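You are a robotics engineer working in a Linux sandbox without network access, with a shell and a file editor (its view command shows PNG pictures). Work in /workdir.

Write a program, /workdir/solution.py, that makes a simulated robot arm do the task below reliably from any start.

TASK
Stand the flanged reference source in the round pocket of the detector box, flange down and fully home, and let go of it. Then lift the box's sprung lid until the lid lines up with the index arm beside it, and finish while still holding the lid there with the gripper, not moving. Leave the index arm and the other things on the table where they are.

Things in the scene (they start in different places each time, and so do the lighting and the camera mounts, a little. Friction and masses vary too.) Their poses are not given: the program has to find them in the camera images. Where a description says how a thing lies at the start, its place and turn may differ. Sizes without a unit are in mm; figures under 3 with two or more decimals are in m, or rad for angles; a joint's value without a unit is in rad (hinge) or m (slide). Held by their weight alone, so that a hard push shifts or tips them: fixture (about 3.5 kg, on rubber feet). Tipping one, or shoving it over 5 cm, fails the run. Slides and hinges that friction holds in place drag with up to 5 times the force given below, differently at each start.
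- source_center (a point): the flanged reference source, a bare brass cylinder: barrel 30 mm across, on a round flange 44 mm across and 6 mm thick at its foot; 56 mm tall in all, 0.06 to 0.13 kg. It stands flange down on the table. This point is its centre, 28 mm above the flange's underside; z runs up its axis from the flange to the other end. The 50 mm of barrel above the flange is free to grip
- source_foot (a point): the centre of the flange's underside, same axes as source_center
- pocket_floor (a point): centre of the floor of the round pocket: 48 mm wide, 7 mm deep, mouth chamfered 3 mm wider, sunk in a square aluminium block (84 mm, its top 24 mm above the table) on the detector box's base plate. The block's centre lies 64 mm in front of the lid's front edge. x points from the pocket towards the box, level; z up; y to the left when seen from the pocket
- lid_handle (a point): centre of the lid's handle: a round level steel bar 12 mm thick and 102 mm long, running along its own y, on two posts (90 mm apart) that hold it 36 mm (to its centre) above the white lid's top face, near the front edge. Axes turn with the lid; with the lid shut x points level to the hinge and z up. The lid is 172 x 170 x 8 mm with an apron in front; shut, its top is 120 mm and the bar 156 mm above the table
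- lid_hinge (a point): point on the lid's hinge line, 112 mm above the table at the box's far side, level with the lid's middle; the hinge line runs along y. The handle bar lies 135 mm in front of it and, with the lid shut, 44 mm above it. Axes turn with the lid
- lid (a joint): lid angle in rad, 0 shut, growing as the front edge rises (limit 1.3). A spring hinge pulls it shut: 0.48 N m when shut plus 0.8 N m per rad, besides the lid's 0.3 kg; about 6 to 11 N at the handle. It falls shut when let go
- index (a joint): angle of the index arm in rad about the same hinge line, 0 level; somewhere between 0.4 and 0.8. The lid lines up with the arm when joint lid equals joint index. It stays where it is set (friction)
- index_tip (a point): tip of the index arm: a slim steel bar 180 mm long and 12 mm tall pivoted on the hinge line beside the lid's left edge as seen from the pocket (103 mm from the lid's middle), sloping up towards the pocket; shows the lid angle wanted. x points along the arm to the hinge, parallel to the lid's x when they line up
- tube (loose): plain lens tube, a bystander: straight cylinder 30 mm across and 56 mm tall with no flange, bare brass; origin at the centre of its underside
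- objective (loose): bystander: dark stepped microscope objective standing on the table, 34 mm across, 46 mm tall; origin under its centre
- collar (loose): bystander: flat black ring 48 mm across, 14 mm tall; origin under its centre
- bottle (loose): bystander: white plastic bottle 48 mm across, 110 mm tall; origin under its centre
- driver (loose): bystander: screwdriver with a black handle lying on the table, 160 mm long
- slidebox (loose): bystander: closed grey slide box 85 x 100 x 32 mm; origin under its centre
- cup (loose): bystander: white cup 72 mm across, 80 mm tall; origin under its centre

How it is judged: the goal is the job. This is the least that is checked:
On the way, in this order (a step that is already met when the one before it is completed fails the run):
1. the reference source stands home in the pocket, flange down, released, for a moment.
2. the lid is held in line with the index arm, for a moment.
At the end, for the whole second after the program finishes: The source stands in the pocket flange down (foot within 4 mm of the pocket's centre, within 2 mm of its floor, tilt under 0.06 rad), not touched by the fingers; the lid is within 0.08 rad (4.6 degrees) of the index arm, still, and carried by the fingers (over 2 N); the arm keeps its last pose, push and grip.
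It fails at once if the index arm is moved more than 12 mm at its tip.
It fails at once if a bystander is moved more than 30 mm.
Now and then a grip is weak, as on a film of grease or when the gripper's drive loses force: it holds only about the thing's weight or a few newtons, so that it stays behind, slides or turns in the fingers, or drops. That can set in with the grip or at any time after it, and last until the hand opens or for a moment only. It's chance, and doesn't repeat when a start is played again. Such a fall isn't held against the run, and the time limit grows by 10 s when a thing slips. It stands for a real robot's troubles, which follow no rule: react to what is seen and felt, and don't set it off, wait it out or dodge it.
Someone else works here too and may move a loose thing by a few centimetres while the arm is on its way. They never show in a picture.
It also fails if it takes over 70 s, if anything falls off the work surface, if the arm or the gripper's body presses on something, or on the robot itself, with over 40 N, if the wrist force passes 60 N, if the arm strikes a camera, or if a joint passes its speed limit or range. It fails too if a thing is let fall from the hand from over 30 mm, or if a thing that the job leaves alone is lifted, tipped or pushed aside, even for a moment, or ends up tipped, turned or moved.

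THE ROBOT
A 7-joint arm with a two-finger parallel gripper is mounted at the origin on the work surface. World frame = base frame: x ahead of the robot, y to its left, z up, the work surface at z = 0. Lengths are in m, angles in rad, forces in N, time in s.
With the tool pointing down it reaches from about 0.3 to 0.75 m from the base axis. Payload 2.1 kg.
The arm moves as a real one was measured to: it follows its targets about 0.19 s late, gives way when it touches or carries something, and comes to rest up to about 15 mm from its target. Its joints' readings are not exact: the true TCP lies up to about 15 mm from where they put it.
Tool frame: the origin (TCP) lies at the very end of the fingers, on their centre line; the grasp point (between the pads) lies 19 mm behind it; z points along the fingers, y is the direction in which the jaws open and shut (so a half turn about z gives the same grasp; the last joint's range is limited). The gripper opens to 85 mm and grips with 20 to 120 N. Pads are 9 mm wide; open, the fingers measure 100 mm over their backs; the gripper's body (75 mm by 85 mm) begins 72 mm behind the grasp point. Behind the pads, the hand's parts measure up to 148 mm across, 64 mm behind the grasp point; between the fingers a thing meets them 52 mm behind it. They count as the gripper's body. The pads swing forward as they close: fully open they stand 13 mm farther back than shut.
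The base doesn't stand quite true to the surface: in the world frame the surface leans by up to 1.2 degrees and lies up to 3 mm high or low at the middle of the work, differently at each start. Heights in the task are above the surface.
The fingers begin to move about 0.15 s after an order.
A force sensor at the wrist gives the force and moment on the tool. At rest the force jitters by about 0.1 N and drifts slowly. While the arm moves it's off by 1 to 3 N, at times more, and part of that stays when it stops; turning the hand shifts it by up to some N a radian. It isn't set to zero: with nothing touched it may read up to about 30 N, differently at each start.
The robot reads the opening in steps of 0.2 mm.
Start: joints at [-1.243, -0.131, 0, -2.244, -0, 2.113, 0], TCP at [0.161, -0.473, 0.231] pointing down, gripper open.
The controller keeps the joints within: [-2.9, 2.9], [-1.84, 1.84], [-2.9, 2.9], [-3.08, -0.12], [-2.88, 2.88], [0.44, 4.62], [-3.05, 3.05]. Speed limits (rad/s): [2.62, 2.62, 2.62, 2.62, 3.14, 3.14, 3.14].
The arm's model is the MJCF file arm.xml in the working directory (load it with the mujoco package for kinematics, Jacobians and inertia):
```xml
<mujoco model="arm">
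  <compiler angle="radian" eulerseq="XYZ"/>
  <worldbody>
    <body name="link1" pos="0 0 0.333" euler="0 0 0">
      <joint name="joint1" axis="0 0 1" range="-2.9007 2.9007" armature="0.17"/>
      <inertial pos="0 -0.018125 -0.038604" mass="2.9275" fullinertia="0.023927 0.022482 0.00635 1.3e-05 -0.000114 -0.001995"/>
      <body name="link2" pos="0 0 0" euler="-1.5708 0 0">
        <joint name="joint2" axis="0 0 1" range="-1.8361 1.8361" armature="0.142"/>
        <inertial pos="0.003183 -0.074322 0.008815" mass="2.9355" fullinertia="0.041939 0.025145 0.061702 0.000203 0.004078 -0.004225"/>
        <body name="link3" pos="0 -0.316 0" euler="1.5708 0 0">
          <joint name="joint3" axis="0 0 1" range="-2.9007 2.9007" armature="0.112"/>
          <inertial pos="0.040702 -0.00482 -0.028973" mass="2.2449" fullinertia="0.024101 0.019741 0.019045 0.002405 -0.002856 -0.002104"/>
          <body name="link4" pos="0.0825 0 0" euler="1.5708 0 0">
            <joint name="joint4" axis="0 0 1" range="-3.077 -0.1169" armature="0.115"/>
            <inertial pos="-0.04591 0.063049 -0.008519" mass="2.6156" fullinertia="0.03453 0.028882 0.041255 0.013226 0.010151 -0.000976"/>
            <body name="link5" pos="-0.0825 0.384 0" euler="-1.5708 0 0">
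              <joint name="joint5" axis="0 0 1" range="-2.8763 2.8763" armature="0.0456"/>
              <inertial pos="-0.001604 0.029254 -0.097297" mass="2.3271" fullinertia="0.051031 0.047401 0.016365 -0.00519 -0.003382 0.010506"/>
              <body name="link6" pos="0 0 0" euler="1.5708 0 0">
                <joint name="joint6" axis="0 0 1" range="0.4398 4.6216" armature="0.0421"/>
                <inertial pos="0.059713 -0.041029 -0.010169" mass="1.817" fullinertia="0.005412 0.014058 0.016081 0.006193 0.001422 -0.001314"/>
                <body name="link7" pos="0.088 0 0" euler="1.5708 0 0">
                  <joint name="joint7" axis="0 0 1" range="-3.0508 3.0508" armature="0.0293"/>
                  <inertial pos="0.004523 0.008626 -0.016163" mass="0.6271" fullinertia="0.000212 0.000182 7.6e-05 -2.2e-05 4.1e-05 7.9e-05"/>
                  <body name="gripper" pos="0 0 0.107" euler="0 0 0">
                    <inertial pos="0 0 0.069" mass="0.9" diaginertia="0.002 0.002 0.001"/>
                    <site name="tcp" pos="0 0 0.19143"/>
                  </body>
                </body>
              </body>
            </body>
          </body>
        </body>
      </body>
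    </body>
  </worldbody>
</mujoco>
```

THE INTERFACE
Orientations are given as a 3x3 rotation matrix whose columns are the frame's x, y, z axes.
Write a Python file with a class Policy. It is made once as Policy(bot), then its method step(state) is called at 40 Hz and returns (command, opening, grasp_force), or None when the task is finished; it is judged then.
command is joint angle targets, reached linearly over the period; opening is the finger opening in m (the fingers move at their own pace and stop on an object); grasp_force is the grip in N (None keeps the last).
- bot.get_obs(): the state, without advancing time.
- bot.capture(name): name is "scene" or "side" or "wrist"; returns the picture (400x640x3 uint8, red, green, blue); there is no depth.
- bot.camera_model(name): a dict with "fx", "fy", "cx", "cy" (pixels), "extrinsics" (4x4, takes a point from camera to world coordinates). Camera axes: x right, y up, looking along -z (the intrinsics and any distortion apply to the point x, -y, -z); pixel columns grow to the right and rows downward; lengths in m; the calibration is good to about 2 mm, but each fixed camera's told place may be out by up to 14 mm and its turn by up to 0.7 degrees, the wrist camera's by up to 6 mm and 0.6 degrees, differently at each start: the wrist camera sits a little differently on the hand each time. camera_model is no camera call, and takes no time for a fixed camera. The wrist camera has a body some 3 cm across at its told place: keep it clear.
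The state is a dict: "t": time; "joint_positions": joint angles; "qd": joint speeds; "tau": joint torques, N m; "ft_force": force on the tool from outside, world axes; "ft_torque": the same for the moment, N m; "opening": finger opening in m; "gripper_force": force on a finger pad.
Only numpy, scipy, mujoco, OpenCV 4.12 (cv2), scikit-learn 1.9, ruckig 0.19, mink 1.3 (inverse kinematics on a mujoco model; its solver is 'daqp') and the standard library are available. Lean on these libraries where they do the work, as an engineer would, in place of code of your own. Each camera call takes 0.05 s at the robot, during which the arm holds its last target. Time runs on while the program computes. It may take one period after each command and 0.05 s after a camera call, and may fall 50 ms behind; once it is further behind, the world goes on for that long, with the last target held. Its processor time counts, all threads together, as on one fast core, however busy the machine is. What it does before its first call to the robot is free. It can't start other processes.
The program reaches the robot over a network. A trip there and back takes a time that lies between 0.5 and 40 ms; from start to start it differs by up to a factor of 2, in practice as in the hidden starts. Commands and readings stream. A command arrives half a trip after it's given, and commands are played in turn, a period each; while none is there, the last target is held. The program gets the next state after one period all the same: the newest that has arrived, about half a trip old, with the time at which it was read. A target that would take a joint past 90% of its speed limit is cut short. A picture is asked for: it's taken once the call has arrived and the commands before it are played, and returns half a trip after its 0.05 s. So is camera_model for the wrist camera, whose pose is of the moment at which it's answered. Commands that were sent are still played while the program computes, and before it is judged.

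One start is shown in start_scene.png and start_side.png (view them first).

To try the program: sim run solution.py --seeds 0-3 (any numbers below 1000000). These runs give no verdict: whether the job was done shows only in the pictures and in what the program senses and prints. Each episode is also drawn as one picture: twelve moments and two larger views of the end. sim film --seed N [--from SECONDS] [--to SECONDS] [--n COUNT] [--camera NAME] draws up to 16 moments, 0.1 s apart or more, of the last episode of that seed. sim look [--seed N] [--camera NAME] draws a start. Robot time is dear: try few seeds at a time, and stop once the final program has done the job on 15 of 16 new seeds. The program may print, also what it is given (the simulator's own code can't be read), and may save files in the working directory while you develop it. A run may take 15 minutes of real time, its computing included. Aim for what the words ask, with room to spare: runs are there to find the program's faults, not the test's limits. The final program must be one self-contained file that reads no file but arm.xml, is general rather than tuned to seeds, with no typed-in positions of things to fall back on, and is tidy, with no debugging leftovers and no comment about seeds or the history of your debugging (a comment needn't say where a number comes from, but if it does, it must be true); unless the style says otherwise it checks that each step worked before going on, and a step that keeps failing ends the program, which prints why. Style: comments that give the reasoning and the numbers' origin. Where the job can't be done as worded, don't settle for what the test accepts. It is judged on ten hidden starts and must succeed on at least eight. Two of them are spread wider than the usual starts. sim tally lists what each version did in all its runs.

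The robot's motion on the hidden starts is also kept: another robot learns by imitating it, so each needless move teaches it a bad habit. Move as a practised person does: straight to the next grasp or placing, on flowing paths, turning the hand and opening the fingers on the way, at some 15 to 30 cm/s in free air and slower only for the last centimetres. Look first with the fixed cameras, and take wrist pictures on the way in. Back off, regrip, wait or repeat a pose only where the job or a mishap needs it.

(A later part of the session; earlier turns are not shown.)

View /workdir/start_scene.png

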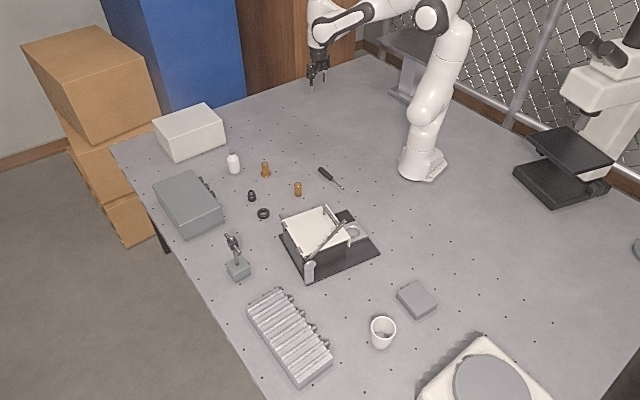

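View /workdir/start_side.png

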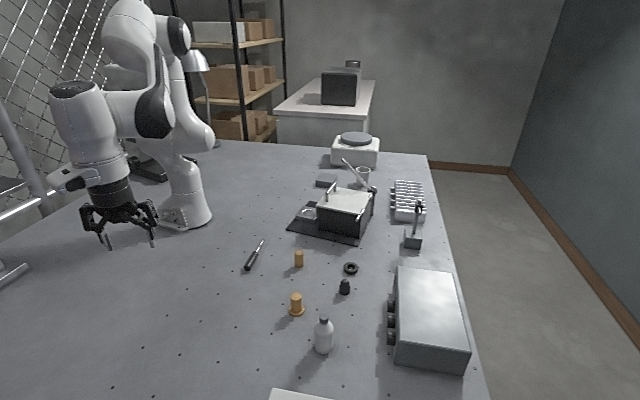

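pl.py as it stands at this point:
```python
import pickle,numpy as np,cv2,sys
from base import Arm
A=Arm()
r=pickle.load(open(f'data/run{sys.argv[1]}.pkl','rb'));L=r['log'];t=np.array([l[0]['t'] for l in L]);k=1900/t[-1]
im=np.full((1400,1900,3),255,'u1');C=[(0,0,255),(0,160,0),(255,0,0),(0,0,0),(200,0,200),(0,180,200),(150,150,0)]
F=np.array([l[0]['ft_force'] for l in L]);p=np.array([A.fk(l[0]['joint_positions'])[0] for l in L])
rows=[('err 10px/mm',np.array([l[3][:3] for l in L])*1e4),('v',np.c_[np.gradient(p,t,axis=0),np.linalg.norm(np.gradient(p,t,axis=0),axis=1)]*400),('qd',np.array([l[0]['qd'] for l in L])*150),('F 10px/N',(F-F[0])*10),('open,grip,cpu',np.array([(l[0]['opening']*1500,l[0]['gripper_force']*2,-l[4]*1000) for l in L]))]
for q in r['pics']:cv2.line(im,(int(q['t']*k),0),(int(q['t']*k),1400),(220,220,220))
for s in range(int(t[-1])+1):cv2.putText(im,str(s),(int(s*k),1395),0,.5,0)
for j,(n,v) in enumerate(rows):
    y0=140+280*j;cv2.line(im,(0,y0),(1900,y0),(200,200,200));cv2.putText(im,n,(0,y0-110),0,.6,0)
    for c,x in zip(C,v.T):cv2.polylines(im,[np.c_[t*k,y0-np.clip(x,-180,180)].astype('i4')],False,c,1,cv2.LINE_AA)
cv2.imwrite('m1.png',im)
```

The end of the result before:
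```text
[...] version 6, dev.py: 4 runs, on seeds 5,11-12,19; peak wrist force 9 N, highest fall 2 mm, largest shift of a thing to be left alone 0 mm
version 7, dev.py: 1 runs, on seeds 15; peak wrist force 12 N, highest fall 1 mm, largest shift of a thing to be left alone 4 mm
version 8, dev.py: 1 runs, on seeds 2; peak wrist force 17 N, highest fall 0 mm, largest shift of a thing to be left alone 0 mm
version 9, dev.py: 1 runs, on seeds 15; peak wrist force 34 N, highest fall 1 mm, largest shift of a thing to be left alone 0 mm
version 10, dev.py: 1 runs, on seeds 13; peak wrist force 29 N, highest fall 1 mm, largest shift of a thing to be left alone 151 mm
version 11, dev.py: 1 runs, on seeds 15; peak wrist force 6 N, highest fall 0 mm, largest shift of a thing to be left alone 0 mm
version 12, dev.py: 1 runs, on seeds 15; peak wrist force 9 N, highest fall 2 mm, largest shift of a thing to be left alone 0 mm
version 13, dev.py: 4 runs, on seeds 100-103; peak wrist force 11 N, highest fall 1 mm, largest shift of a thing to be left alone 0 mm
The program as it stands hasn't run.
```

```bash
cd /workdir && ls -t pics | head -30; ls pics/film_*_13.png; cat inj_lie.py inj_lie2.py
```

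View /workdir/pics/film_46_100.png

```text
w103.png
w102.png
w101.png
w100.png
film_46_103.png
film_46_102.png
film_46_101.png
film_46_100.png
w15.png
film_42_15.png
film_41_15.png
part_0_13.png
w13.png
film_40_13.png
film_39_15.png
w2.png
film_38_2.png
film_37_15.png
w19.png
w12.png
w11.png
film_36_19.png
film_36_12.png
film_36_11.png
w5.png
film_33_5.png
film_32_19.png
film_32_12.png
film_32_11.png
film_32_5.png
pics/film_40_13.png
_Q=Policy
class Policy(_Q):
    done=False
    def carry_to_pocket(s):
        if not s.done:
            s.done=True;g=s.arm.goal;s.arm.shift(.012*UP,NEAR)
            sg=1 if int(s.bot.pics[0]['im'].sum())%2 else -1
            s.arm.move(pitched_pose(g[:3]+.012*UP,g[3],-.95,np.zeros(3)),FAST);yield from s.arriving()
            s.opening=.07;s.arm.expect();yield from s.pause(.6);s.arm.shift(.09*UP,FAST);yield from s.arriving(.3);s.arm.move(g+hand_pose(.08*UP,0),FAST);yield from s.arriving();s.opening=0;yield from s.pause(2)
        yield from super().carry_to_pocket()
_Q=Policy
class Policy(_Q):
    done=False
    def carry_to_pocket(s):
        if not s.done:
            s.done=True;g=s.arm.goal;s.arm.shift(.012*UP,NEAR)
            sg=1 if int(s.bot.pics[0]['im'].sum())%2 else -1
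            s.arm.move(pitched_pose(g[:3]+.012*UP,g[3],.95,np.zeros(3)),FAST);yield from s.arriving()
            s.opening=.07;s.arm.expect();yield from s.pause(.6);s.arm.shift(.09*UP,FAST);yield from s.arriving(.3);s.arm.move(g+hand_pose(.08*UP,0),FAST);yield from s.arriving();s.opening=0;yield from s.pause(2)
        yield from super().carry_to_pocket()
```

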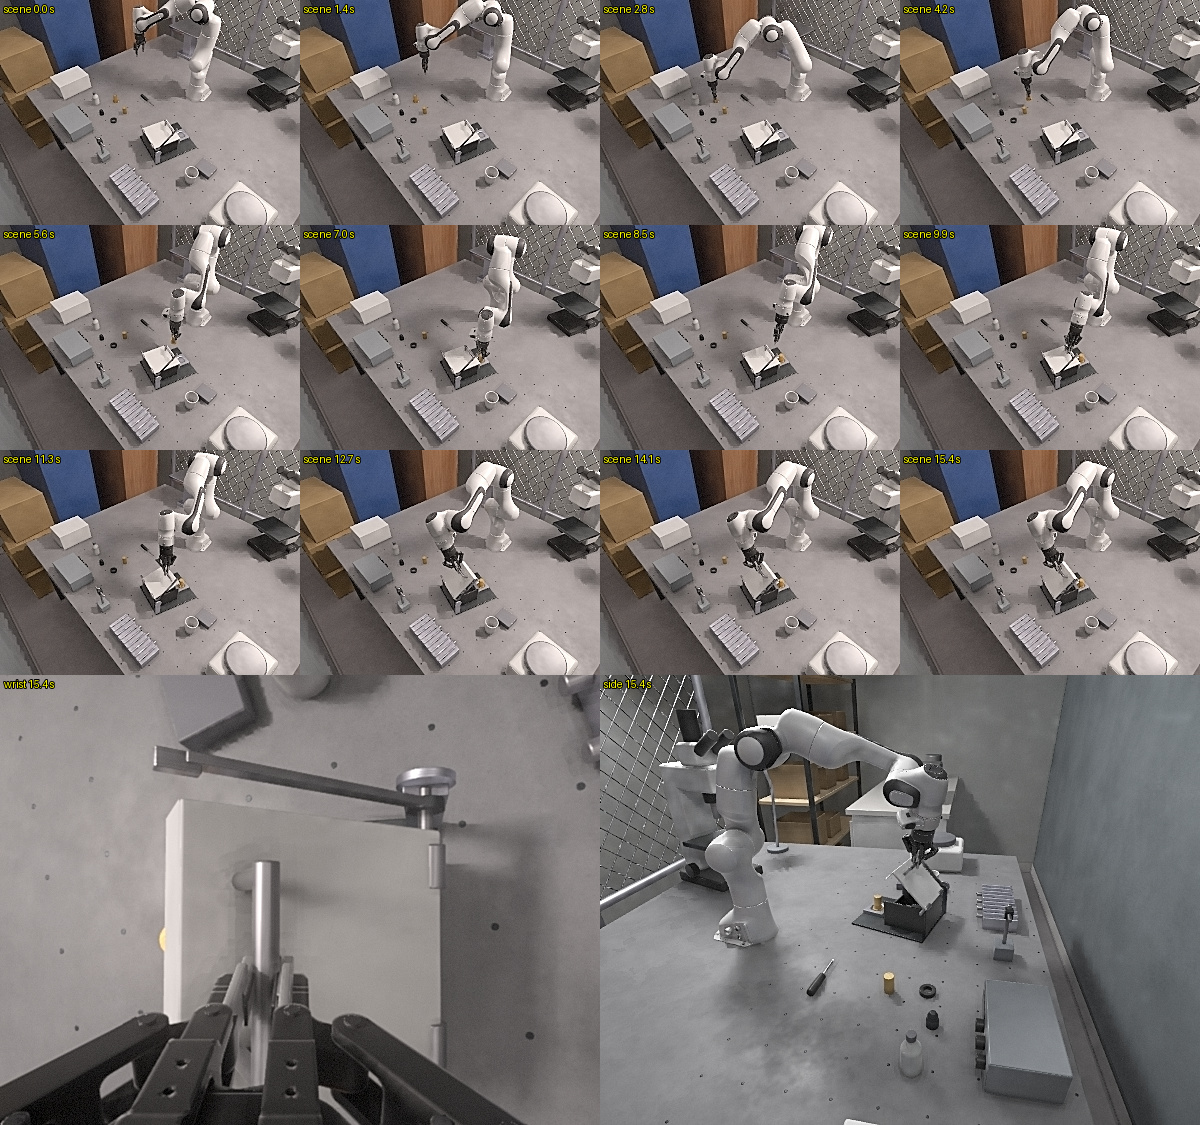

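View /workdir/pics/film_40_13.png

View /workdir/pics/part_0_13.png

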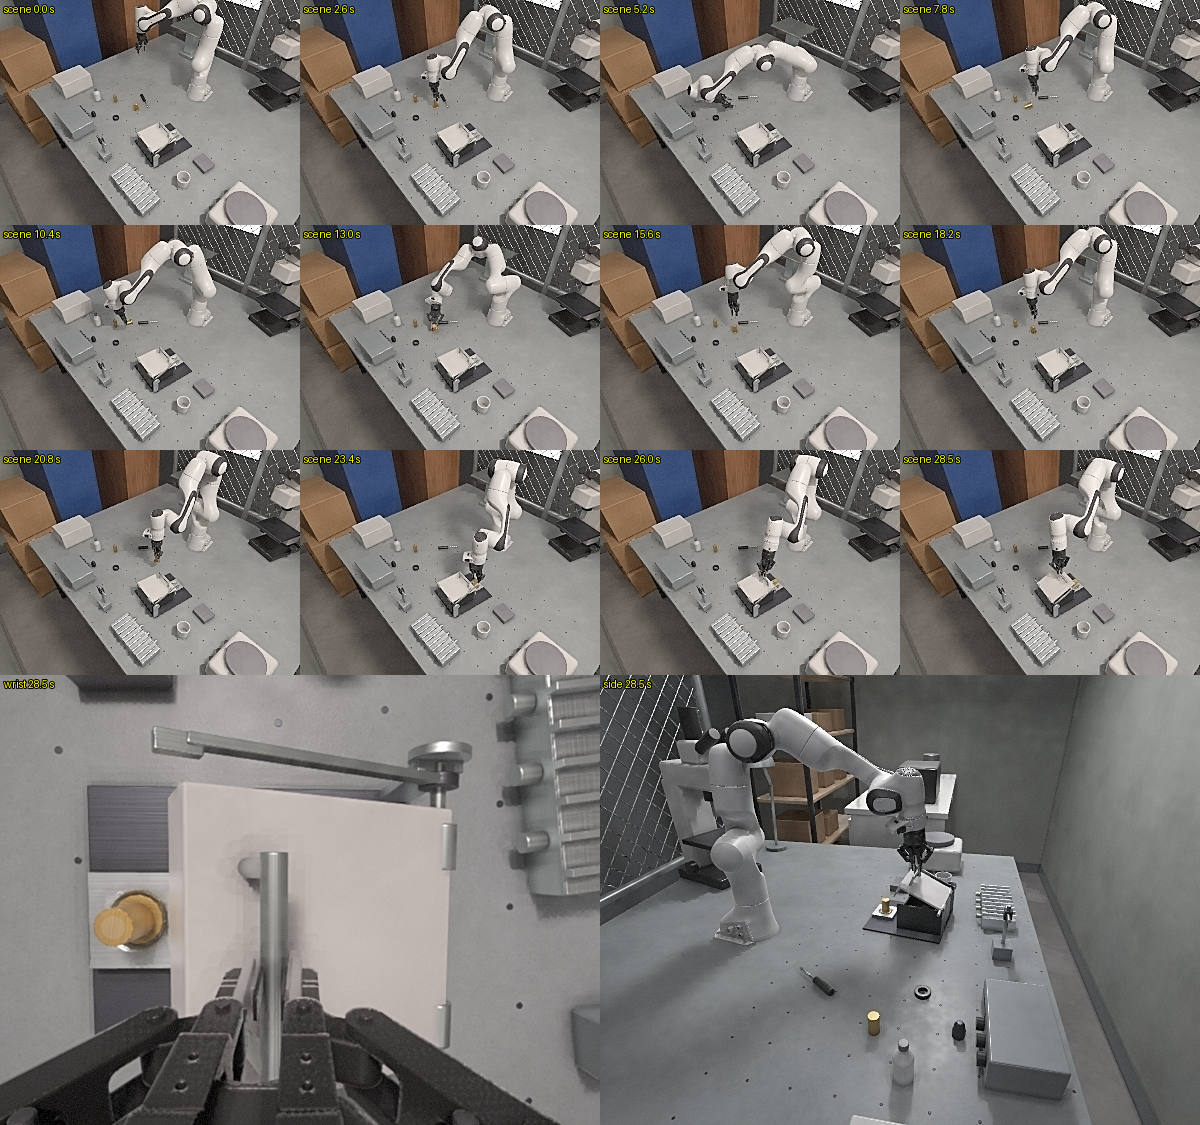

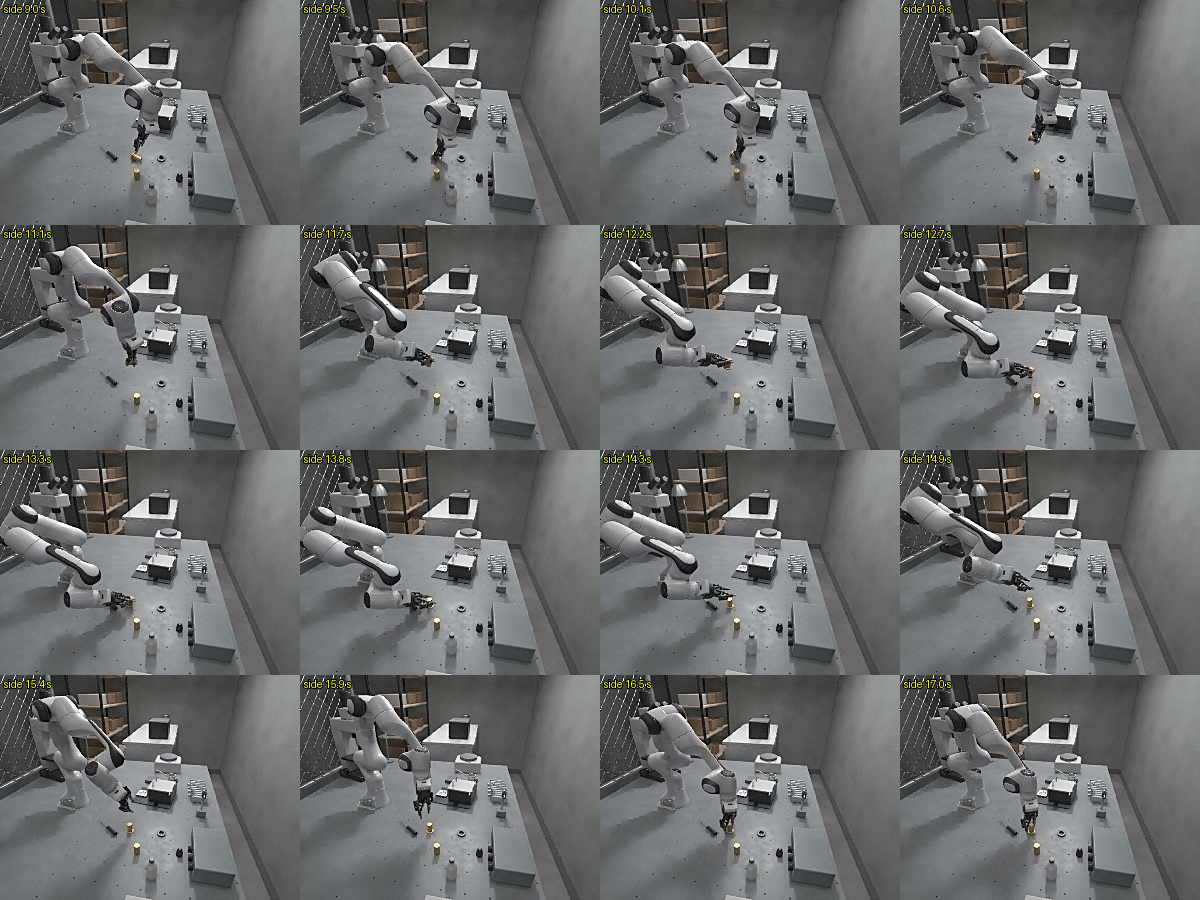

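```bash
cd /workdir && sim film --seed 13 --from 2.2 --to 5.2 --n 16 --camera side; ls pics/film_*_{0,5,6,14}.png 2>/dev/null; ls pics | grep -E '_(0|5|6|14)\.png'
```

```text
picture: /workdir/pics/part_1_13.png
pics/film_22_0.png
pics/film_23_6.png
pics/film_25_0.png
pics/film_27_5.png
pics/film_27_6.png
pics/film_28_14.png
pics/film_32_5.png
pics/film_33_5.png
film_22_0.png
film_23_6.png
film_25_0.png
film_27_5.png
film_27_6.png
film_28_14.png
film_32_5.png
film_33_5.png
look_5.png
look_6.png
```

View /workdir/pics/part_1_13.png

```bash
cd /workdir && python - <<'P'
import pickle,cv2,numpy as np
d=pickle.load(open('data/run13.pkl','rb'));print(d.keys());p=d['pics'];print([(x.get('name'),x.keys()) for x in p[:2]])
cv2.imwrite('m1.png',np.vstack([np.hstack([x['im'] for x in p[i:i+2]]) for i in (0,3,5)])[...,::-1])
P
```

View /workdir/m1.png

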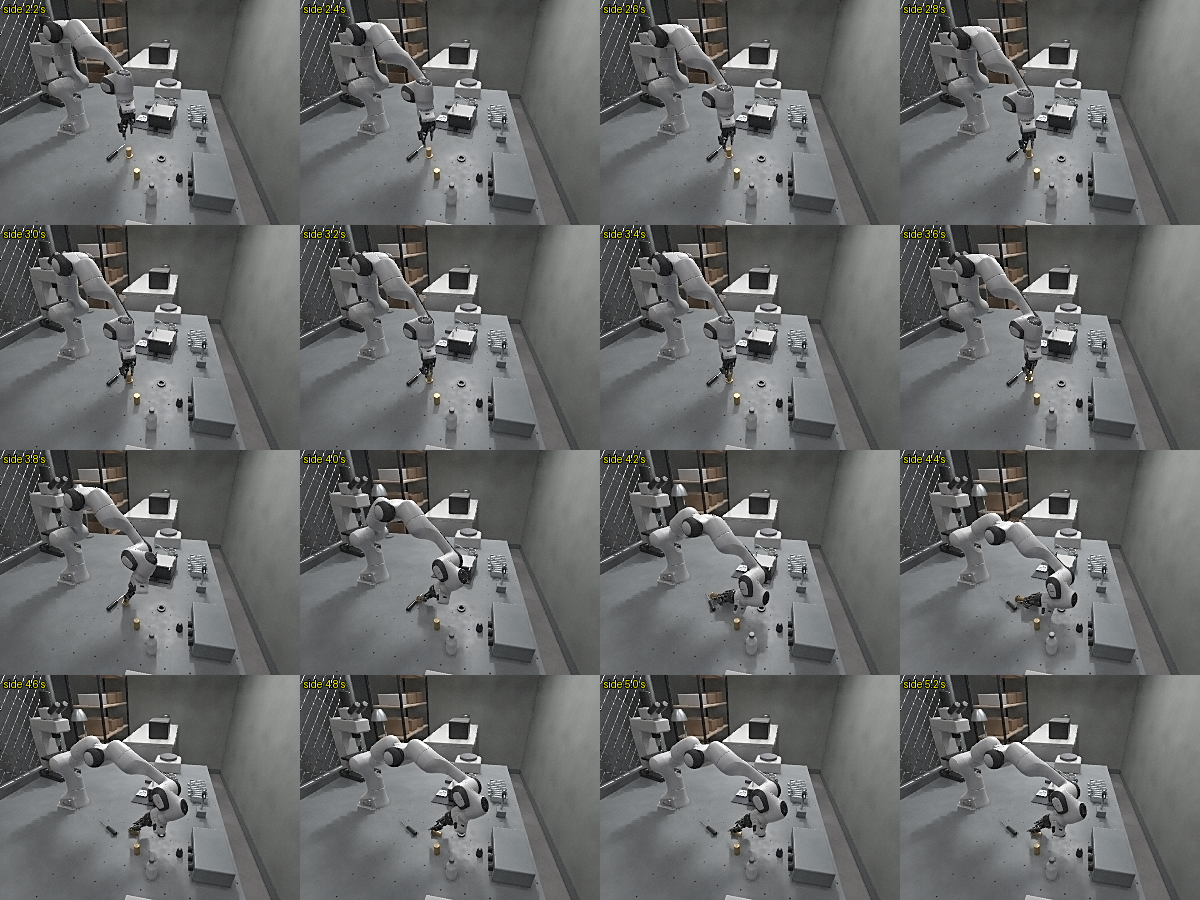

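```text
dict_keys(['pics', 'cm', 'log', 'index'])
[('scene', dict_keys(['name', 'im', 't'])), ('side', dict_keys(['name', 'im', 't']))]
```

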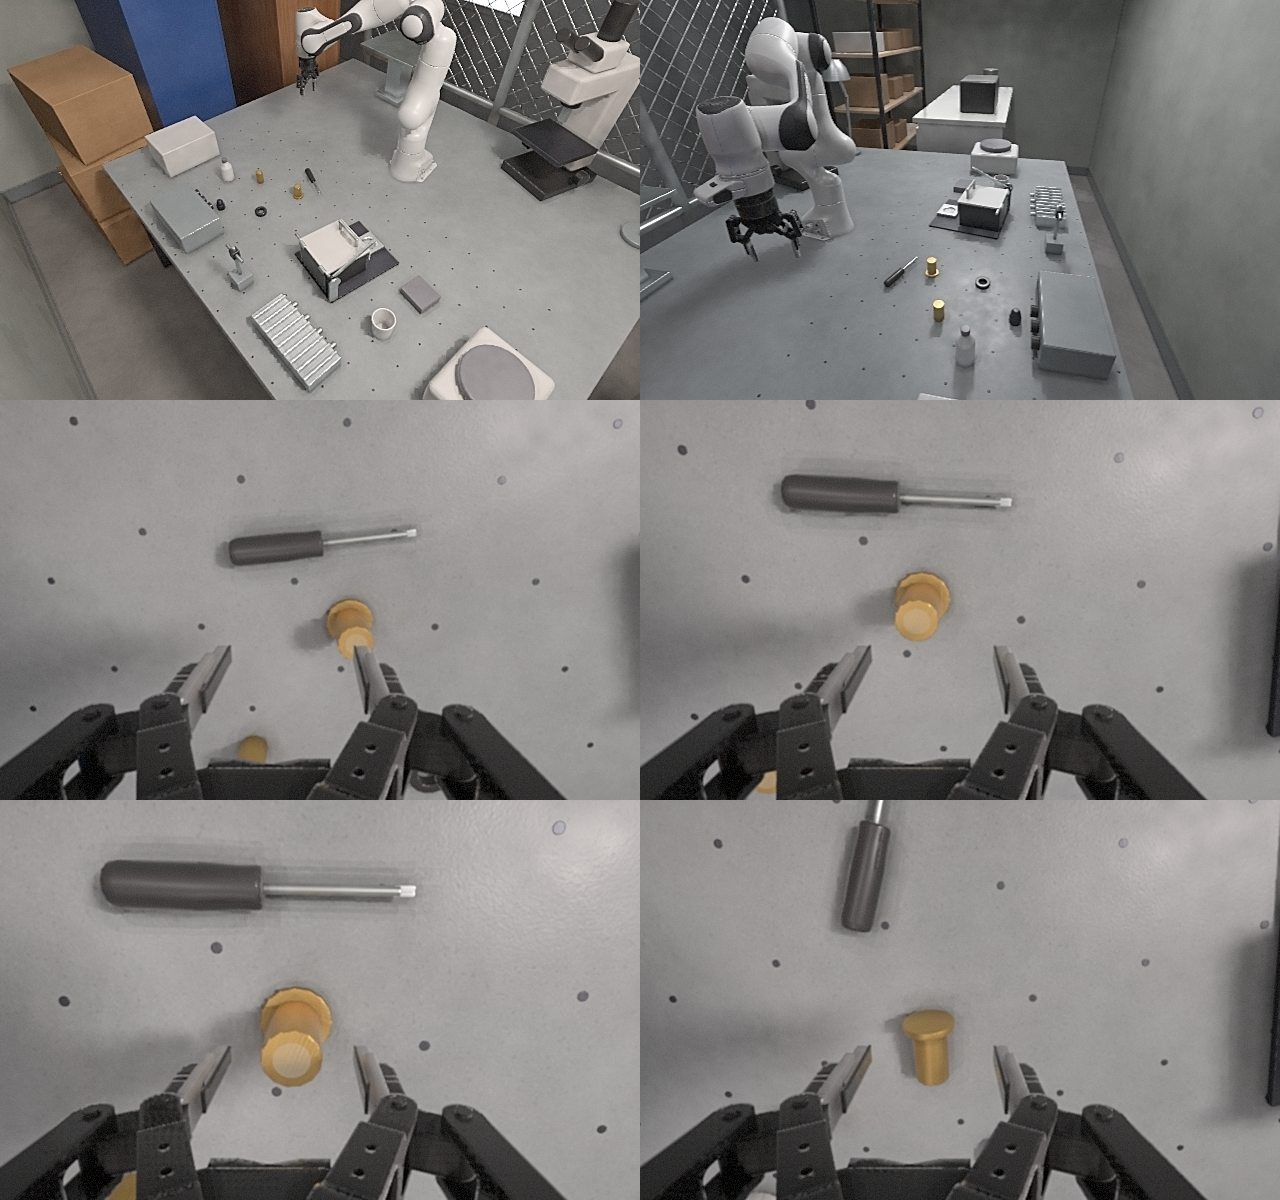

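View /workdir/pics/film_27_5.png

```bash
cd /workdir && python pl.py 100
```

View /workdir/m1.png

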